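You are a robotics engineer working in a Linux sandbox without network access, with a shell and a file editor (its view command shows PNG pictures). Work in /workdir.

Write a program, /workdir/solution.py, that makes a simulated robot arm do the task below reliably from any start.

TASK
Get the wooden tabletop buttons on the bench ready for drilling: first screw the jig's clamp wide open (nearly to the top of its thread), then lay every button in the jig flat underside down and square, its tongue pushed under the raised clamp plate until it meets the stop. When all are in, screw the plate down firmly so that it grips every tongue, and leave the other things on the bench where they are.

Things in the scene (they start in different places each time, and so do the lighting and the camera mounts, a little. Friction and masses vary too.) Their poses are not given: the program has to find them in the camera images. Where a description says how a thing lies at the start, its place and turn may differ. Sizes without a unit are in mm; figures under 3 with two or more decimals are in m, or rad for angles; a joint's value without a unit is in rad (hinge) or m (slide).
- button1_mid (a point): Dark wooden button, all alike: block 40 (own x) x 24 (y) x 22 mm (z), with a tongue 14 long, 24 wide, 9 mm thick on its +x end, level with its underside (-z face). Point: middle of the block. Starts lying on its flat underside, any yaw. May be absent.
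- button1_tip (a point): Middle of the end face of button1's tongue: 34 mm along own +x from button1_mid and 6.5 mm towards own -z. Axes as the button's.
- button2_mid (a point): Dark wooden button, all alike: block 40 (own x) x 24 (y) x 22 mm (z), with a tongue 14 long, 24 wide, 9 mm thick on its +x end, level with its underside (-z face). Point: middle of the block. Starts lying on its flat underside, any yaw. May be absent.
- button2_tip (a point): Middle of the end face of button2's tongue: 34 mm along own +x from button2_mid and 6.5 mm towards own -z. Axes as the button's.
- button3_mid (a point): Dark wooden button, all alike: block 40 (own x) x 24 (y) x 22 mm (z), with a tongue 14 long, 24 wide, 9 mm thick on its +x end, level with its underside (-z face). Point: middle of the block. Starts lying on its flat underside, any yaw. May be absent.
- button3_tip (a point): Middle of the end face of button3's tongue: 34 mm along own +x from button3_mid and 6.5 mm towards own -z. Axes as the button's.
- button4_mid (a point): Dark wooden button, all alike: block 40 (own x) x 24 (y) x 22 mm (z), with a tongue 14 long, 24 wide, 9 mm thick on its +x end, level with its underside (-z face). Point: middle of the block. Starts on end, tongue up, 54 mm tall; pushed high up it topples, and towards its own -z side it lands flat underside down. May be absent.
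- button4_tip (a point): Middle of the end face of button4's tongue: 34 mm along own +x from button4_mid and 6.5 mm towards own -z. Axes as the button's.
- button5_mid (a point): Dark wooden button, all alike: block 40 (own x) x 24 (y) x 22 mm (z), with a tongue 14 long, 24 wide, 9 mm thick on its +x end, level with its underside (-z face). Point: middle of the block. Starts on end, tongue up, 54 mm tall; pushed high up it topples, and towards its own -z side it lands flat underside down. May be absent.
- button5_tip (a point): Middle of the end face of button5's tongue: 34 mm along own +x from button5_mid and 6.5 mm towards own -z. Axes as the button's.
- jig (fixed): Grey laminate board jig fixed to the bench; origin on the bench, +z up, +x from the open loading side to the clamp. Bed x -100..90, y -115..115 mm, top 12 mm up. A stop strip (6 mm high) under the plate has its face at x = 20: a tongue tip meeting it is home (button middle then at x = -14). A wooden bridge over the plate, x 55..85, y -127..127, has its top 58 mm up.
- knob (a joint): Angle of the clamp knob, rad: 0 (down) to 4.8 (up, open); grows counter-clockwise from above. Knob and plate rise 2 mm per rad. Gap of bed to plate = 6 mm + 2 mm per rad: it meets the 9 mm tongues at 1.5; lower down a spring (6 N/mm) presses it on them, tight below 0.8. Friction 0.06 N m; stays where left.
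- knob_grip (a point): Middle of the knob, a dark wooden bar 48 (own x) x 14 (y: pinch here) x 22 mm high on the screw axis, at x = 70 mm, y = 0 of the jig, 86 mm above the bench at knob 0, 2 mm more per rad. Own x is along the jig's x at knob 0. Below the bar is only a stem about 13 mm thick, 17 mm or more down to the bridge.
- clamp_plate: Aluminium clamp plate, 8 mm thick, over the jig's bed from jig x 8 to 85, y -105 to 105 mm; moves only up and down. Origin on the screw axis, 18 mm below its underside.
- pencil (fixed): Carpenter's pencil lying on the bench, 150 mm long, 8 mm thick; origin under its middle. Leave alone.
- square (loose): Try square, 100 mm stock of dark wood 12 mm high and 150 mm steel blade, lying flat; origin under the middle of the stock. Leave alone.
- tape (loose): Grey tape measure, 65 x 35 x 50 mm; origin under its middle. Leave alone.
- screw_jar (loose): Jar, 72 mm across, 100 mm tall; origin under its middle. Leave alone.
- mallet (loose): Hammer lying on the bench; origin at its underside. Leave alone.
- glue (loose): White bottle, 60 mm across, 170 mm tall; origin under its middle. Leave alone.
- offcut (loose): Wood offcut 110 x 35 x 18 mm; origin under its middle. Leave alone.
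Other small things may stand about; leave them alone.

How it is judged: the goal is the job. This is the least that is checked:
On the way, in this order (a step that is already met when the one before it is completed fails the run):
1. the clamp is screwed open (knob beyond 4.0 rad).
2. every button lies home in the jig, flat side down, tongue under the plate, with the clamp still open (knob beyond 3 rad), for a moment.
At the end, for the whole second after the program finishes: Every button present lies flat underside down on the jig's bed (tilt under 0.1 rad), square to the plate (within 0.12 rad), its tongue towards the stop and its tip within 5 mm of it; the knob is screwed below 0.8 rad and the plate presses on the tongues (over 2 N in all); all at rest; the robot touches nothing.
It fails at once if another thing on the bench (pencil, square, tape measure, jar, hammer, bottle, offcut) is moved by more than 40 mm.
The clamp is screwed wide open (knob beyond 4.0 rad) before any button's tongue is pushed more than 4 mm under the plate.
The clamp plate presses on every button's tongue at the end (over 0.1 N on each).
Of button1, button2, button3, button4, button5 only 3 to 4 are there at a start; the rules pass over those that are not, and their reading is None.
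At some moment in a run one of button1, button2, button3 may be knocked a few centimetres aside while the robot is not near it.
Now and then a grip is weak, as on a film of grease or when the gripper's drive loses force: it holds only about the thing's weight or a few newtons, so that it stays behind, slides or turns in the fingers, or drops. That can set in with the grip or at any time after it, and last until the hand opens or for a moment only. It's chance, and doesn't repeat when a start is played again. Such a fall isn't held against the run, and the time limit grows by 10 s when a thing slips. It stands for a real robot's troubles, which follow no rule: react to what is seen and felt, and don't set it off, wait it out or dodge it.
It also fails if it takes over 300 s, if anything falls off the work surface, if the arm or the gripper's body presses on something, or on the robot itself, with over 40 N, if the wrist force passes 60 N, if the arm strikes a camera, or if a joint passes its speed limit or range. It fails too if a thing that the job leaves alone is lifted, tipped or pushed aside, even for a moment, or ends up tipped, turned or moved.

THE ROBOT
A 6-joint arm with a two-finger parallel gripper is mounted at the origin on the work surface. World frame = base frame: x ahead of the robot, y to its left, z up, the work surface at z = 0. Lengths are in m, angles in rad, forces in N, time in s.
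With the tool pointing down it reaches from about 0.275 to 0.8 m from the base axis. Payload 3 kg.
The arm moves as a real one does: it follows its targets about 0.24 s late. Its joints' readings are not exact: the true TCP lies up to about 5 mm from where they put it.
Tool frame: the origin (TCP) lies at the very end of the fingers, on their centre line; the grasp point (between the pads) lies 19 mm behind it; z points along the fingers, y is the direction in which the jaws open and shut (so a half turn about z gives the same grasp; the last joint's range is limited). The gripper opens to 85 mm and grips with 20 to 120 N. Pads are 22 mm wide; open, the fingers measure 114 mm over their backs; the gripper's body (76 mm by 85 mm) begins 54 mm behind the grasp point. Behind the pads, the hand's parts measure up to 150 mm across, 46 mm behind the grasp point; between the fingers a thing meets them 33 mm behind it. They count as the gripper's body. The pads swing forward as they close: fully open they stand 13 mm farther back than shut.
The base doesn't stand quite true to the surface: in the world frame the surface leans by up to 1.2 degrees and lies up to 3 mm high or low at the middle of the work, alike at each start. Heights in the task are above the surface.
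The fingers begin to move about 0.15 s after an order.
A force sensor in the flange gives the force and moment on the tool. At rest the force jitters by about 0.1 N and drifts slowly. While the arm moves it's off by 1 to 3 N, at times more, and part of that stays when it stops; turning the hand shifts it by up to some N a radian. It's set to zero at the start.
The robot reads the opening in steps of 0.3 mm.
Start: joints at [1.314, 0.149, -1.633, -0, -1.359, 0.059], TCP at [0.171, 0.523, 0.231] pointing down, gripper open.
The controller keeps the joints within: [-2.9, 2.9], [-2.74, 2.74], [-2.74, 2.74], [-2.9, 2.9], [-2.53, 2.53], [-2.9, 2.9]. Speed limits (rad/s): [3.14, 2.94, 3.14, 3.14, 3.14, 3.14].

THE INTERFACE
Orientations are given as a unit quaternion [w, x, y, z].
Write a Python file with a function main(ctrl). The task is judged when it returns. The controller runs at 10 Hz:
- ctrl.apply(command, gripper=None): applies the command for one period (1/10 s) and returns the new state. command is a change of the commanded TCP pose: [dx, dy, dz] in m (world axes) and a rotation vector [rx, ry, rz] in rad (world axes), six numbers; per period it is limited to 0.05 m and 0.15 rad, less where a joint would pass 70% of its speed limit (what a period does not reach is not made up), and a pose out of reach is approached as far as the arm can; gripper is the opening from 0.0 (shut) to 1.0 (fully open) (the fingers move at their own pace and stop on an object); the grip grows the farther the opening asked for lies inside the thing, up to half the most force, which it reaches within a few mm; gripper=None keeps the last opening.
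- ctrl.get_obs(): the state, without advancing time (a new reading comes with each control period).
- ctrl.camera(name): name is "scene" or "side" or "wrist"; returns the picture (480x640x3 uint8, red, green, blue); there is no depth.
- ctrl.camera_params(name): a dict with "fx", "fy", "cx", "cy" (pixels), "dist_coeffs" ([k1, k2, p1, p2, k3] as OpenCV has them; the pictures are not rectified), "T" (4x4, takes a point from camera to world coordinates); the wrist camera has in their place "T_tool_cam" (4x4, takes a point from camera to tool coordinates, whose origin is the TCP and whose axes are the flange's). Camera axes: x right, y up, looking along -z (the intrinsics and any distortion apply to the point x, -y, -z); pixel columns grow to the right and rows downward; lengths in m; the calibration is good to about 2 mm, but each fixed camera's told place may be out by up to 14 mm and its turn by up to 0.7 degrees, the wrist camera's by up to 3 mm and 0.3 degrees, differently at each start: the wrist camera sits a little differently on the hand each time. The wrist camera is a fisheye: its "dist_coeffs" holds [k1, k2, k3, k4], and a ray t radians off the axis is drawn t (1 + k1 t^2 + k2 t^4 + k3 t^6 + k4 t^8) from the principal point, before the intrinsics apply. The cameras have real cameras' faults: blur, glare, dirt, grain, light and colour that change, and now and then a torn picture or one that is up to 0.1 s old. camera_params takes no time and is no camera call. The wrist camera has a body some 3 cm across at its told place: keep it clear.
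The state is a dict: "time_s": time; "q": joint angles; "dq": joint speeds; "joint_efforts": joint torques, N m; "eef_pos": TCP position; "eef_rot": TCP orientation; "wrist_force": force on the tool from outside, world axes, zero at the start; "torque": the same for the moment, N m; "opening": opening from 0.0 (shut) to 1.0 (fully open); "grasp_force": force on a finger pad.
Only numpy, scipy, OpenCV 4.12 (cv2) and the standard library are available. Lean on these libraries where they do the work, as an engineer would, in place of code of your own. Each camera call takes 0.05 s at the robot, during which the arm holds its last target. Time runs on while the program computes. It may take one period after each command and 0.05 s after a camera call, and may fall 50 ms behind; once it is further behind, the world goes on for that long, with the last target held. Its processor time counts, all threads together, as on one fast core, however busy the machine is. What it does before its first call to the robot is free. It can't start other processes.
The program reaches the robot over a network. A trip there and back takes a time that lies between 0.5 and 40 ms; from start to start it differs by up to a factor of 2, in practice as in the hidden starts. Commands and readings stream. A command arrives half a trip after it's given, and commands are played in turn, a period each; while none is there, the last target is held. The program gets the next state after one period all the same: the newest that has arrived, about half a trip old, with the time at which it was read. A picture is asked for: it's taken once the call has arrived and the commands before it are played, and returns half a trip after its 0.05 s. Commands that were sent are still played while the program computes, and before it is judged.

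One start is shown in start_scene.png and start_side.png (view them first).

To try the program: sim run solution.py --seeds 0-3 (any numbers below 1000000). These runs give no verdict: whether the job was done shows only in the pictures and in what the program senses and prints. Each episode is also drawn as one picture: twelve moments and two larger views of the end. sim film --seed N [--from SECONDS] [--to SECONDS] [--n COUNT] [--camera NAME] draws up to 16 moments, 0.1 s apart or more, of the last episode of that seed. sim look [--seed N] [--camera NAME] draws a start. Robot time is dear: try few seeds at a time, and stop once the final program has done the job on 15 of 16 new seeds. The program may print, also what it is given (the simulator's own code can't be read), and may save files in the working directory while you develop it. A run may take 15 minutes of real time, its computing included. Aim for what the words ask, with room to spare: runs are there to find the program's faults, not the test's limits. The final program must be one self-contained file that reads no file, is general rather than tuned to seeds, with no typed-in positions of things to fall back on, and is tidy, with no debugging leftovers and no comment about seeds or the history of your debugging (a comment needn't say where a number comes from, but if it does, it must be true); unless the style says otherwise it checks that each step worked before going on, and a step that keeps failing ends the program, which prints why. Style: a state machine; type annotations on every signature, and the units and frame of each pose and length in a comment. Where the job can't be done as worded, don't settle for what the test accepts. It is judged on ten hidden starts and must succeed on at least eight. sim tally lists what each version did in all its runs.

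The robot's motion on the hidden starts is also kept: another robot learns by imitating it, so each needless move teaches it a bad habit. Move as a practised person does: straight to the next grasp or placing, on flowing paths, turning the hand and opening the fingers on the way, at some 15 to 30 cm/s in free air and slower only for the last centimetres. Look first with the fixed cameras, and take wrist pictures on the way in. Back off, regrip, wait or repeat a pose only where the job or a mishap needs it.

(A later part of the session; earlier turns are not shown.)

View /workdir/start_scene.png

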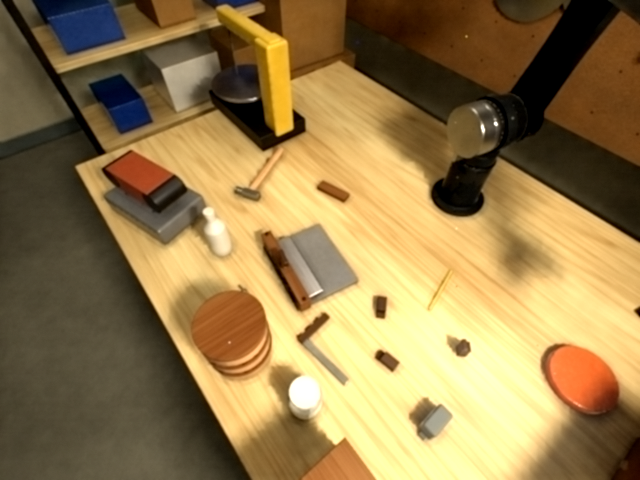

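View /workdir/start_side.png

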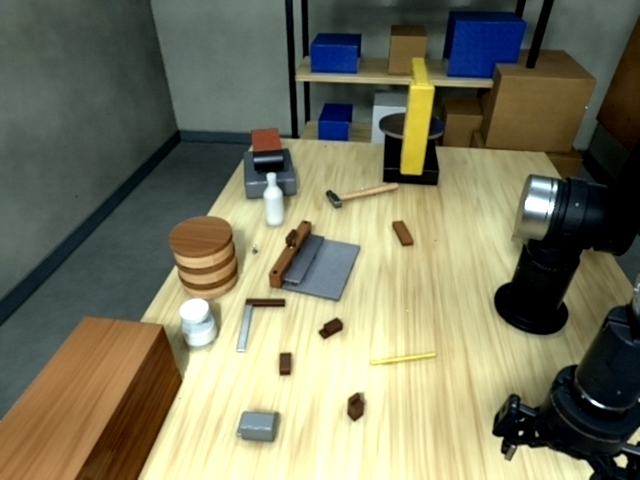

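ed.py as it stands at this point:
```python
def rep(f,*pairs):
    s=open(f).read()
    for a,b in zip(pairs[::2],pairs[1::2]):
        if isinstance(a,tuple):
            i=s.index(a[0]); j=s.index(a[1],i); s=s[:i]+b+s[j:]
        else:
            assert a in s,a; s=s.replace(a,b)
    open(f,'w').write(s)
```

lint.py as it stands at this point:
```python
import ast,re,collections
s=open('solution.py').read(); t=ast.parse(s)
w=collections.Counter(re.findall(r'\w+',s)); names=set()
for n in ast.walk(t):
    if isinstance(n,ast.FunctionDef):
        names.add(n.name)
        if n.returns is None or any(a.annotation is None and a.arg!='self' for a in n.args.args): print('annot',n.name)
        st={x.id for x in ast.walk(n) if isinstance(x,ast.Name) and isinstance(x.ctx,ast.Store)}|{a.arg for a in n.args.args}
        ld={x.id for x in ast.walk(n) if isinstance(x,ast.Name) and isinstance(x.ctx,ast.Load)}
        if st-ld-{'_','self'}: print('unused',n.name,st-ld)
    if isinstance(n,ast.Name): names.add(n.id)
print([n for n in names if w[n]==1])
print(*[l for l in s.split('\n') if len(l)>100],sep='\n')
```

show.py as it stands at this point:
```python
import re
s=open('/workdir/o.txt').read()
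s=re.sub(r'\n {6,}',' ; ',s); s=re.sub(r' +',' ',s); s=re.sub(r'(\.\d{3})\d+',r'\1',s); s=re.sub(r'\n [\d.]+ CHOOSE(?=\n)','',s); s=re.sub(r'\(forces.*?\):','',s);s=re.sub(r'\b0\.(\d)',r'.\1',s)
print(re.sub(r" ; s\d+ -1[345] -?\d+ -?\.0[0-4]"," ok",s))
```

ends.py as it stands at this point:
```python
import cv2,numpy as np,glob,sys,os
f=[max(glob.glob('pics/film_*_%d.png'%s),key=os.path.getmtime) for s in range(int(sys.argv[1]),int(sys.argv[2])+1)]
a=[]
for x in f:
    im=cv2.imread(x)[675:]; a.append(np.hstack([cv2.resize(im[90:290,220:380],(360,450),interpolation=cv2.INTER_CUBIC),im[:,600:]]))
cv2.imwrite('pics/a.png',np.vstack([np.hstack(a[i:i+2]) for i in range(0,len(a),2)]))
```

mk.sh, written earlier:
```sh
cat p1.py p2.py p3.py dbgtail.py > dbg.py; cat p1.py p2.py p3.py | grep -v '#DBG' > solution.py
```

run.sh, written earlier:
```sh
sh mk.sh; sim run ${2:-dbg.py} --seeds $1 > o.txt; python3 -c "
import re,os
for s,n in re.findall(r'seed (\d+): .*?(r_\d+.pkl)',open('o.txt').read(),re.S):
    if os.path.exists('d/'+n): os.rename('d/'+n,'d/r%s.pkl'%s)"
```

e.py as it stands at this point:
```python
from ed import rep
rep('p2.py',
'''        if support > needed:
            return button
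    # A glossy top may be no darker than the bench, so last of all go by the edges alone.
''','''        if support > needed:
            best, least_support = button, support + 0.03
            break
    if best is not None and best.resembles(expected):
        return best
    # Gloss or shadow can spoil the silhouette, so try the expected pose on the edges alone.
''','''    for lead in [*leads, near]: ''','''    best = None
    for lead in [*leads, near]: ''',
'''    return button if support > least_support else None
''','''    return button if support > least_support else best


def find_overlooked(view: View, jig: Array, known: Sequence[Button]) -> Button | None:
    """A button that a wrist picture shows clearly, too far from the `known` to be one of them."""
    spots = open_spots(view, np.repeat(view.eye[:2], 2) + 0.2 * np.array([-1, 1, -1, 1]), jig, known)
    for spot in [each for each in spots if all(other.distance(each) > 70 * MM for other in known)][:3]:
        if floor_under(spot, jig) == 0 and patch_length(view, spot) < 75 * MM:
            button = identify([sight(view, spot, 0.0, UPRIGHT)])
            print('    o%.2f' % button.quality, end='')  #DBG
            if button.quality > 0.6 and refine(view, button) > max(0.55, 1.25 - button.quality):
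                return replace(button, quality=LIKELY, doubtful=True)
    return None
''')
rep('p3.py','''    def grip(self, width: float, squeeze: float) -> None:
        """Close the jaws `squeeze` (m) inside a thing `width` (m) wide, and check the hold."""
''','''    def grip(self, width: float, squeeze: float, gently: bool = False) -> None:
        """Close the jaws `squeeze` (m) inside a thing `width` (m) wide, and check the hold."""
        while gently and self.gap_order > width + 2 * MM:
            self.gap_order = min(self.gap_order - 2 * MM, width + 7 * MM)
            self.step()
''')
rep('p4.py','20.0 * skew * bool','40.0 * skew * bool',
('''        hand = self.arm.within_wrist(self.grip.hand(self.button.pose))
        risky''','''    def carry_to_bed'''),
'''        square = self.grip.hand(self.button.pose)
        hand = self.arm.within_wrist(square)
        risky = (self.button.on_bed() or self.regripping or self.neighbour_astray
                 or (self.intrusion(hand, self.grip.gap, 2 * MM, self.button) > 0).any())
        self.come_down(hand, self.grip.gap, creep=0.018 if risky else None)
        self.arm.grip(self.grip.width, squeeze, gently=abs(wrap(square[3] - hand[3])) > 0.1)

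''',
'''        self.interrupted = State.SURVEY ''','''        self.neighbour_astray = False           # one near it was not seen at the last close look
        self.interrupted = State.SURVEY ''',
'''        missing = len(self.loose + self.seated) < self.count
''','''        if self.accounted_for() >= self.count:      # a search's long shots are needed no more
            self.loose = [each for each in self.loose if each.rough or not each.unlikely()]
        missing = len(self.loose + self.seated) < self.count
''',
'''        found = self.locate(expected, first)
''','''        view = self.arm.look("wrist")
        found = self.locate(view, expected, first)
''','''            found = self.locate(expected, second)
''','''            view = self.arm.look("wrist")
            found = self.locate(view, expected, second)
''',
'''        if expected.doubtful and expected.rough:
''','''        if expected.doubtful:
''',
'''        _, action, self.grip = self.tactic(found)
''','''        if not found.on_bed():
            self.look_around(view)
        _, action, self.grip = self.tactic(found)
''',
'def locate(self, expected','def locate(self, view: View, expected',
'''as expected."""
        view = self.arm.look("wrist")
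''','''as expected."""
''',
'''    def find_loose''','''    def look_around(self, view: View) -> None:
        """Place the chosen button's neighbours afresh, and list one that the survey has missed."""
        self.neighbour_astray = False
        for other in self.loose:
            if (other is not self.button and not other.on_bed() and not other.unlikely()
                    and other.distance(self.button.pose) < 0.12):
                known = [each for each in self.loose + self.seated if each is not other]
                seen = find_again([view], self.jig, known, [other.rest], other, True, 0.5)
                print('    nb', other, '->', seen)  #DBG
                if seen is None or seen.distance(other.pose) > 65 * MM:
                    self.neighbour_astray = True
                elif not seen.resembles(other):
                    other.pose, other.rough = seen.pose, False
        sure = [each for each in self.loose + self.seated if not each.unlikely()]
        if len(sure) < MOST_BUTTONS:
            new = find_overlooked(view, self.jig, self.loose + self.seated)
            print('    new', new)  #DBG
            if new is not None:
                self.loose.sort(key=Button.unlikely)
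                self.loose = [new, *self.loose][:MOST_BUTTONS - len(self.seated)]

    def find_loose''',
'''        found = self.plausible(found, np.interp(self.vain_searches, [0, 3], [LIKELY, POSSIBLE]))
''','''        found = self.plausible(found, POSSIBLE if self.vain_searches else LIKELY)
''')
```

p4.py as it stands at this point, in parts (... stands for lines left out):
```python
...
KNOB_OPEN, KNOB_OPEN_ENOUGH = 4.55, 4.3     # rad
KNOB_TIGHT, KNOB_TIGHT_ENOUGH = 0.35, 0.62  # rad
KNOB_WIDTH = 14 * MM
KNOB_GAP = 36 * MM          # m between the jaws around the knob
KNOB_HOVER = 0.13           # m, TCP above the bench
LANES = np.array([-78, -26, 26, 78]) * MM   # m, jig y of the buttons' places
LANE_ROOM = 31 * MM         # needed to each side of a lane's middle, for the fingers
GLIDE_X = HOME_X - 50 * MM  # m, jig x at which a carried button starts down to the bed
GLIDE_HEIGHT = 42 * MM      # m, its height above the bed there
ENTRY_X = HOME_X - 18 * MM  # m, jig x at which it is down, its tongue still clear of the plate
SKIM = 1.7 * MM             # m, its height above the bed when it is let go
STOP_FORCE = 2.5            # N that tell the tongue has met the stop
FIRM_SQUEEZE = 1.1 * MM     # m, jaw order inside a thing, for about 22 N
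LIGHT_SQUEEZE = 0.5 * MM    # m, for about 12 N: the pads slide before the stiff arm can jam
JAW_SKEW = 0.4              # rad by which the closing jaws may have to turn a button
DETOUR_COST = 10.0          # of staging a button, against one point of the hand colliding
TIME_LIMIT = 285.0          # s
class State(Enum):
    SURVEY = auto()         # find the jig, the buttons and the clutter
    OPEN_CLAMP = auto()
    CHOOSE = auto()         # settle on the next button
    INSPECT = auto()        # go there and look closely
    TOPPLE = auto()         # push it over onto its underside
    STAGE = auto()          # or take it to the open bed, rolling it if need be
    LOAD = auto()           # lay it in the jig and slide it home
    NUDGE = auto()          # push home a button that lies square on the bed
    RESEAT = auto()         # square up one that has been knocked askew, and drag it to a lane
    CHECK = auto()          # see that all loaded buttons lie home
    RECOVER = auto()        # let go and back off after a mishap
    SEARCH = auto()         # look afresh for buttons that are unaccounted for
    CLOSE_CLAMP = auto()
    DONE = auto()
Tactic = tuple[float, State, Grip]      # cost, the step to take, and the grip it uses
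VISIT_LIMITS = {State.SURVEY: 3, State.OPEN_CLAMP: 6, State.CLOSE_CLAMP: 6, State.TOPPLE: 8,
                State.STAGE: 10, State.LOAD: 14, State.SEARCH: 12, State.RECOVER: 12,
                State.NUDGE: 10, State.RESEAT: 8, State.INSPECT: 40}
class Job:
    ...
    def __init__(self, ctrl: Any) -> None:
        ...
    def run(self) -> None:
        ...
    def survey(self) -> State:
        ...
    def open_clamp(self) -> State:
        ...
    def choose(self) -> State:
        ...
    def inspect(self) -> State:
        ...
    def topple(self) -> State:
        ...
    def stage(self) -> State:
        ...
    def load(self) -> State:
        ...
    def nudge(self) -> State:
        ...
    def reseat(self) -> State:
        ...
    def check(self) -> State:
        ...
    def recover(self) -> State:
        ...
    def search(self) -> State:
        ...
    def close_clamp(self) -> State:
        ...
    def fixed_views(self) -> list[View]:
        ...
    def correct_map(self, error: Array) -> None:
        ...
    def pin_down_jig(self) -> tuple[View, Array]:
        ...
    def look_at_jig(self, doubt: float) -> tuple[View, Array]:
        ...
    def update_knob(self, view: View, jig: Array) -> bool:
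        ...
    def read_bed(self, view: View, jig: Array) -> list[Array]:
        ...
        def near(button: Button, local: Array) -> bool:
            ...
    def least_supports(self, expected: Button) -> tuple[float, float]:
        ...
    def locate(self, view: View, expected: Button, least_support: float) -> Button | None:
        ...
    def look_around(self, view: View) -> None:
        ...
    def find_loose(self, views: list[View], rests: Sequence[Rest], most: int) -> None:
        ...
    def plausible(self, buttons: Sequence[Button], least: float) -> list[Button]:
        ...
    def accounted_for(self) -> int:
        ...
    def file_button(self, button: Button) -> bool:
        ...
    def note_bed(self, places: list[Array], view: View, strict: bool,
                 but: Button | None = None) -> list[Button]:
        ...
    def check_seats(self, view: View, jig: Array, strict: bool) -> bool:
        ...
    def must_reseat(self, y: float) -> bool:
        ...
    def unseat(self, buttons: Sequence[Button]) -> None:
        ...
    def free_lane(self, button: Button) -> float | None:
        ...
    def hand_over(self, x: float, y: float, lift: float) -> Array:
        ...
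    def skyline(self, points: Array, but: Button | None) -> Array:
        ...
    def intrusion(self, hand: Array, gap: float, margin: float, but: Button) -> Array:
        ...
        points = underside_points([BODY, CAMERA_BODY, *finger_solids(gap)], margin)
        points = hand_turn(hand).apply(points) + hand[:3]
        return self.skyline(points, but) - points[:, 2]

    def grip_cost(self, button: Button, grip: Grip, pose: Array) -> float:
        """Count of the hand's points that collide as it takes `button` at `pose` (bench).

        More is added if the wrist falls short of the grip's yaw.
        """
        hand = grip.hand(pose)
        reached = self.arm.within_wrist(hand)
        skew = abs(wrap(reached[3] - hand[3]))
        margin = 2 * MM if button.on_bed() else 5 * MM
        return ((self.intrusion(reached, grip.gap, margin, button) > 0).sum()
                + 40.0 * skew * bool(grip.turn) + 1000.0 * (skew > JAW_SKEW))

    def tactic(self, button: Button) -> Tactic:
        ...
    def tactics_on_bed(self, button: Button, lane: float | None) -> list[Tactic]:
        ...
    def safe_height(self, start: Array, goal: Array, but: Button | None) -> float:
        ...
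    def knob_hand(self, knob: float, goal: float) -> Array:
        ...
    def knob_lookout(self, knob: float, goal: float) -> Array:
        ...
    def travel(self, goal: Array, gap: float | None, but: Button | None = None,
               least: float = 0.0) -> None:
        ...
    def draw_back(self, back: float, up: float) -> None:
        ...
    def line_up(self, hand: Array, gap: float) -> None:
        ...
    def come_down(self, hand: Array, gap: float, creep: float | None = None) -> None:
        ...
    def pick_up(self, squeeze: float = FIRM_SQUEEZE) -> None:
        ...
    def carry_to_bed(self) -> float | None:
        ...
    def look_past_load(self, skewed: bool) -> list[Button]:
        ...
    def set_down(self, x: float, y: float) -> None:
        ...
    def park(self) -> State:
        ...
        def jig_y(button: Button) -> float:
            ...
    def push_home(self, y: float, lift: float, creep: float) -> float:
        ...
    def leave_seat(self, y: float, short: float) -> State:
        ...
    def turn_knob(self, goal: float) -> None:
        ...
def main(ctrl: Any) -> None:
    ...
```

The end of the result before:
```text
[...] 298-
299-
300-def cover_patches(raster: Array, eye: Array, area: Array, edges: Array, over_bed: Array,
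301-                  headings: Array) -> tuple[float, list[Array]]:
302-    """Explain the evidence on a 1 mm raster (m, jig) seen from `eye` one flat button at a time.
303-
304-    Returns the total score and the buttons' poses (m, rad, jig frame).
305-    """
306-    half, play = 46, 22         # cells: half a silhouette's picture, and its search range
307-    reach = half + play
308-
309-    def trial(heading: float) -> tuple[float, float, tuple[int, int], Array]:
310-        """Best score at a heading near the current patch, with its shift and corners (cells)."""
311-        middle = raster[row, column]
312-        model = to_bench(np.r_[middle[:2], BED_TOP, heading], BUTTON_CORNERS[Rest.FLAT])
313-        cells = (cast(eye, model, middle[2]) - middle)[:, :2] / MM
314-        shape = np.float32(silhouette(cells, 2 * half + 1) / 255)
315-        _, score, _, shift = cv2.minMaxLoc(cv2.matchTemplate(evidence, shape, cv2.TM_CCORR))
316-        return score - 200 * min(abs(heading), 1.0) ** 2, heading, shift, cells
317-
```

```bash
cd /workdir && cat > e.py <<'EOF'
from ed import rep
rep('p2.py',
"""    spots = open_spots(view, np.repeat(view.eye[:2], 2) + 0.2 * np.array([-1, 1, -1, 1]), jig, known)
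    for spot in [each for each in spots if all(other.distance(each) > 70 * MM for other in known)][:3]:
""",
"""    area = np.repeat(view.eye[:2], 2) + 0.2 * np.array([-1, 1, -1, 1])      # m, bench
    spots = [spot for spot in open_spots(view, area, jig, known)
             if all(other.distance(spot) > 70 * MM for other in known)]
    for spot in spots[:3]:
""")
rep('p3.py',
"squeeze: float, gently: bool = False)", "squeeze: float)",
"""        while gently and self.gap_order > width + 2 * MM:
            self.gap_order = min(self.gap_order - 2 * MM, width + 7 * MM)
            self.step()
""", "")
rep('p4.py',
"""        square = self.grip.hand(self.button.pose)
        hand = self.arm.within_wrist(square)
""",
"""        hand = self.arm.within_wrist(self.grip.hand(self.button.pose))
""",
"squeeze, gently=abs(wrap(square[3] - hand[3])) > 0.1)", "squeeze)",
"+ 40.0 * skew * bool(grip.turn)", "+ 150.0 * skew * bool(grip.turn)",
"More is added if the wrist falls short of the grip's yaw.",
"More is added if the wrist falls short of the grip's yaw: a crosswise grip then jams.")
EOF
python3 e.py; sh mk.sh; python3 lint.py; sh run.sh 801; python3 show.py
```

```text
unused find_buttons {'match'}
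['main', 'nudge', 'open_clamp', 'getattr', 'choose', 'stage', 'recover', 'reseat', 'property', 'set', 'close_clamp', 'topple', 'inspect']

seed 801: ran (85.99 s, 3.87 s of it while the program computed)
 peaks  {'wrist_N': 25.62, 'joint_speed': .54}
 printed:
 r_915490.pkl
 .0 SURVEY ; | [ .406 -.204 -0. -.037] | .738 | [.000 .002 .001] | FLAT 457 250 2.09 q0.83 | FLAT 595 150 -2.93 q0.78 | FLAT 544 440 .00 q0.65 | FLAT 617 43 .00 q0.53 | FLAT 518 -10 1.15 q0.52 ; jig [ .396 -.207 .001 -.037] .7 ; knob 1.57 .7 .71
 4.3 OPEN_CLAMP ; grip 13.7 11 ; knob 4.55 4.53 .71
 10.8 INSPECT ; support .71/.42 FLAT 584 147 -2.93 q0.78 -> FLAT 585 144 -2.98 q0.71 ; new None ; cost .0
 13.4 LOAD ; grip 23.4 22 ; inhand [-.000 -.000 -0. .005] .76 ; short .3
 22.8 CHECK ok
 22.9 INSPECT ; support .70/.42 FLAT 448 244 2.09 q0.83 -> FLAT 446 246 2.12 q0.74 ; new None ; cost 33.0
 26.1 LOAD ; grip 23.4 22 ; short -.3
 37.1 CHECK ok ok ok
 A loaded button is not seen to lie home.
 37.4 SEARCH ; | LEFT 362 -337 .10 q0.80 | FLAT 510 -9 -2.20 q0.75 | BACK 532 437 .21 q0.69 | BACK 635 45 -3.04 q0.48 ok
 38.9 INSPECT ; support .66/.42 FLAT 510 -9 -2.20 q0.75 -> FLAT 511 -13 -2.20 q0.75 ; new None ; cost .0
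 42.1 LOAD ; grip 23.4 22 ok ; short 1.0
 49.7 CHECK ok ok
 49.8 INSPECT ; support .69/.42 LEFT 362 -337 .10 q0.80 -> LEFT 362 -336 .02 q0.79 ; new None ; cost 20.866
 52.0 STAGE ; grip 53.0 13
 60.9 INSPECT ; s71 -66 87 -.00 ok ok ; FLAT 335 -127 -.04 q0.79 -> FLAT 334 -118 -.04 q0.00 ; cost .0
 63.5 LOAD ; grip 23.4 23 ; short 1.0
 69.4 CHECK ok ok ok
 69.4 INSPECT ; support .43/.58 direct .39 surprise None ; support .43/.58 direct .39 direct .34 surprise None ; direct .34 FLAT 534 435 .00 q0.65 -> None
 74.9 CHOOSE ; | FLAT 434 86 .94 q0.29 | END 741 -54 1.47 q0.29 | FLAT 144 -512 1.05 q0.11
 75.9 CLOSE_CLAMP ; grip 13.7 11 ; knob .37 .43 .71 ok ok ok
 Done: all buttons lie home and the clamp is tight.
seed 801 drawn, picture: /workdir/pics/film_166_801.png
1 run
```

View /workdir/pics/film_166_801.png

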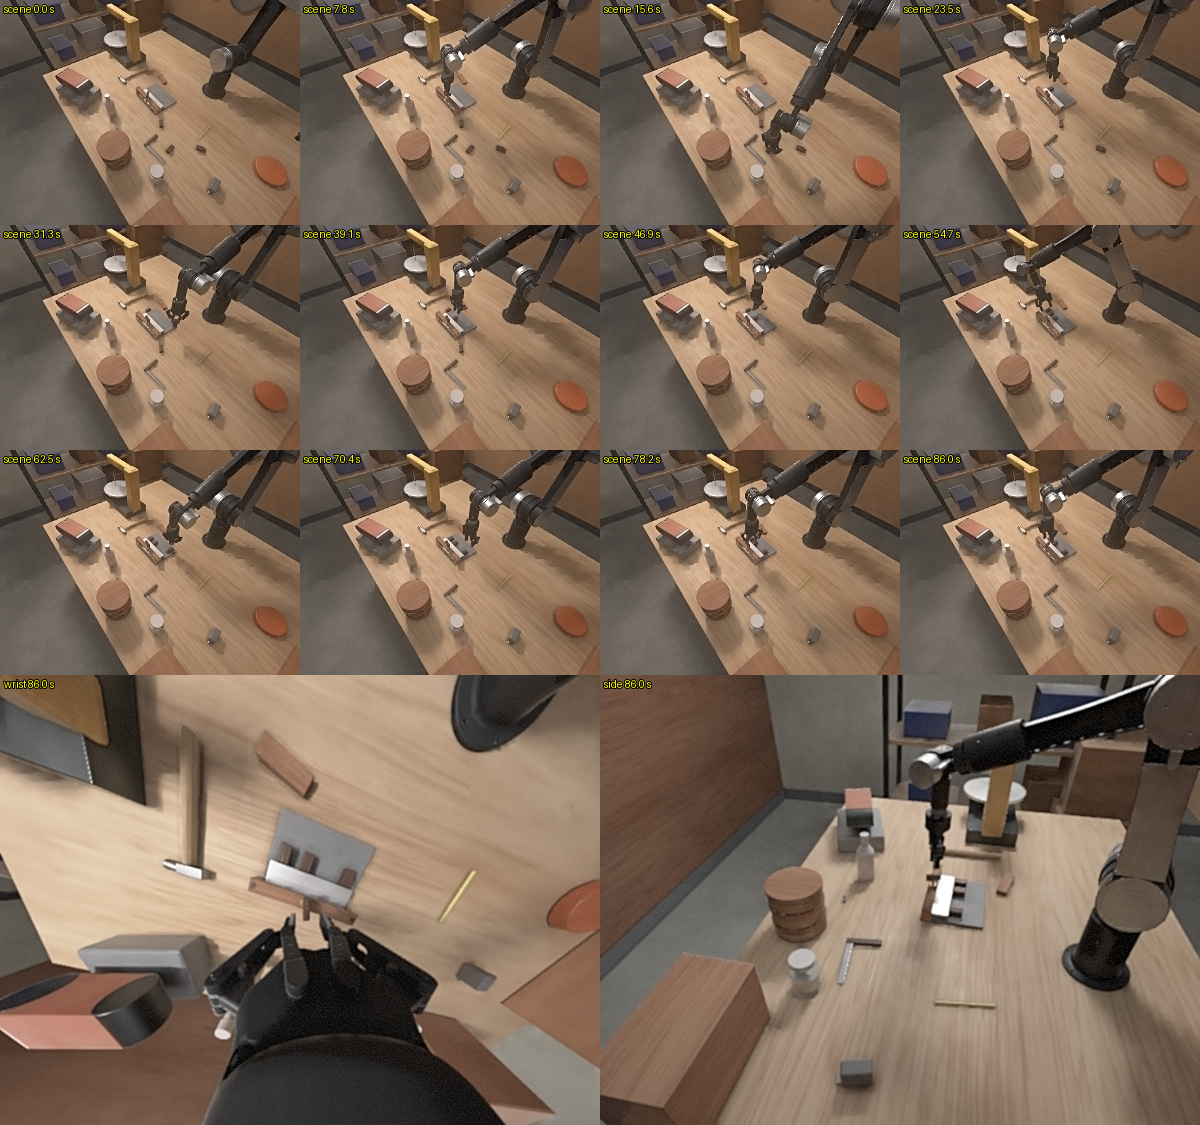

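```bash
cd /workdir && cp solution.py v900.py && sim run solution.py --seeds 900-905 | grep -v drawn; python3 ends.py 900 905
```

View /workdir/pics/a.png

```text
seed 900: ran (57.15 s, 1.5 s of it while the program computed)
  peaks (forces smoothed over 0.04 s; joint_speed as a share of its limit): {'wrist_N': 20.02, 'joint_speed': 0.5}
  printed:
    Done: all buttons lie home and the clamp is tight.
seed 901: ran (64.77 s, 1.77 s of it while the program computed)
  peaks (forces smoothed over 0.04 s; joint_speed as a share of its limit): {'wrist_N': 29.33, 'joint_speed': 0.56}
  printed:
    Done: all buttons lie home and the clamp is tight.
seed 902: ran (55.33 s, 1.57 s of it while the program computed)
  peaks (forces smoothed over 0.04 s; joint_speed as a share of its limit): {'wrist_N': 29.91, 'joint_speed': 0.42}
  printed:
    Done: all buttons lie home and the clamp is tight.
seed 903: ran (79.05 s, 3.12 s of it while the program computed)
  peaks (forces smoothed over 0.04 s; joint_speed as a share of its limit): {'wrist_N': 31.59, 'joint_speed': 0.56}
  printed:
    Done: all buttons lie home and the clamp is tight.
seed 904: ran (57.02 s, 1.97 s of it while the program computed)
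  peaks (forces smoothed over 0.04 s; joint_speed as a share of its limit): {'wrist_N': 24.32, 'joint_speed': 0.53}
  printed:
    Done: all buttons lie home and the clamp is tight.
seed 905: ran (67.23 s, 2.67 s of it while the program computed)
  peaks (forces smoothed over 0.04 s; joint_speed as a share of its limit): {'wrist_N': 19.45, 'joint_speed': 0.44}
  printed:
    A loaded button is not seen to lie home.
    Done: all buttons lie home and the clamp is tight.
6 run
```

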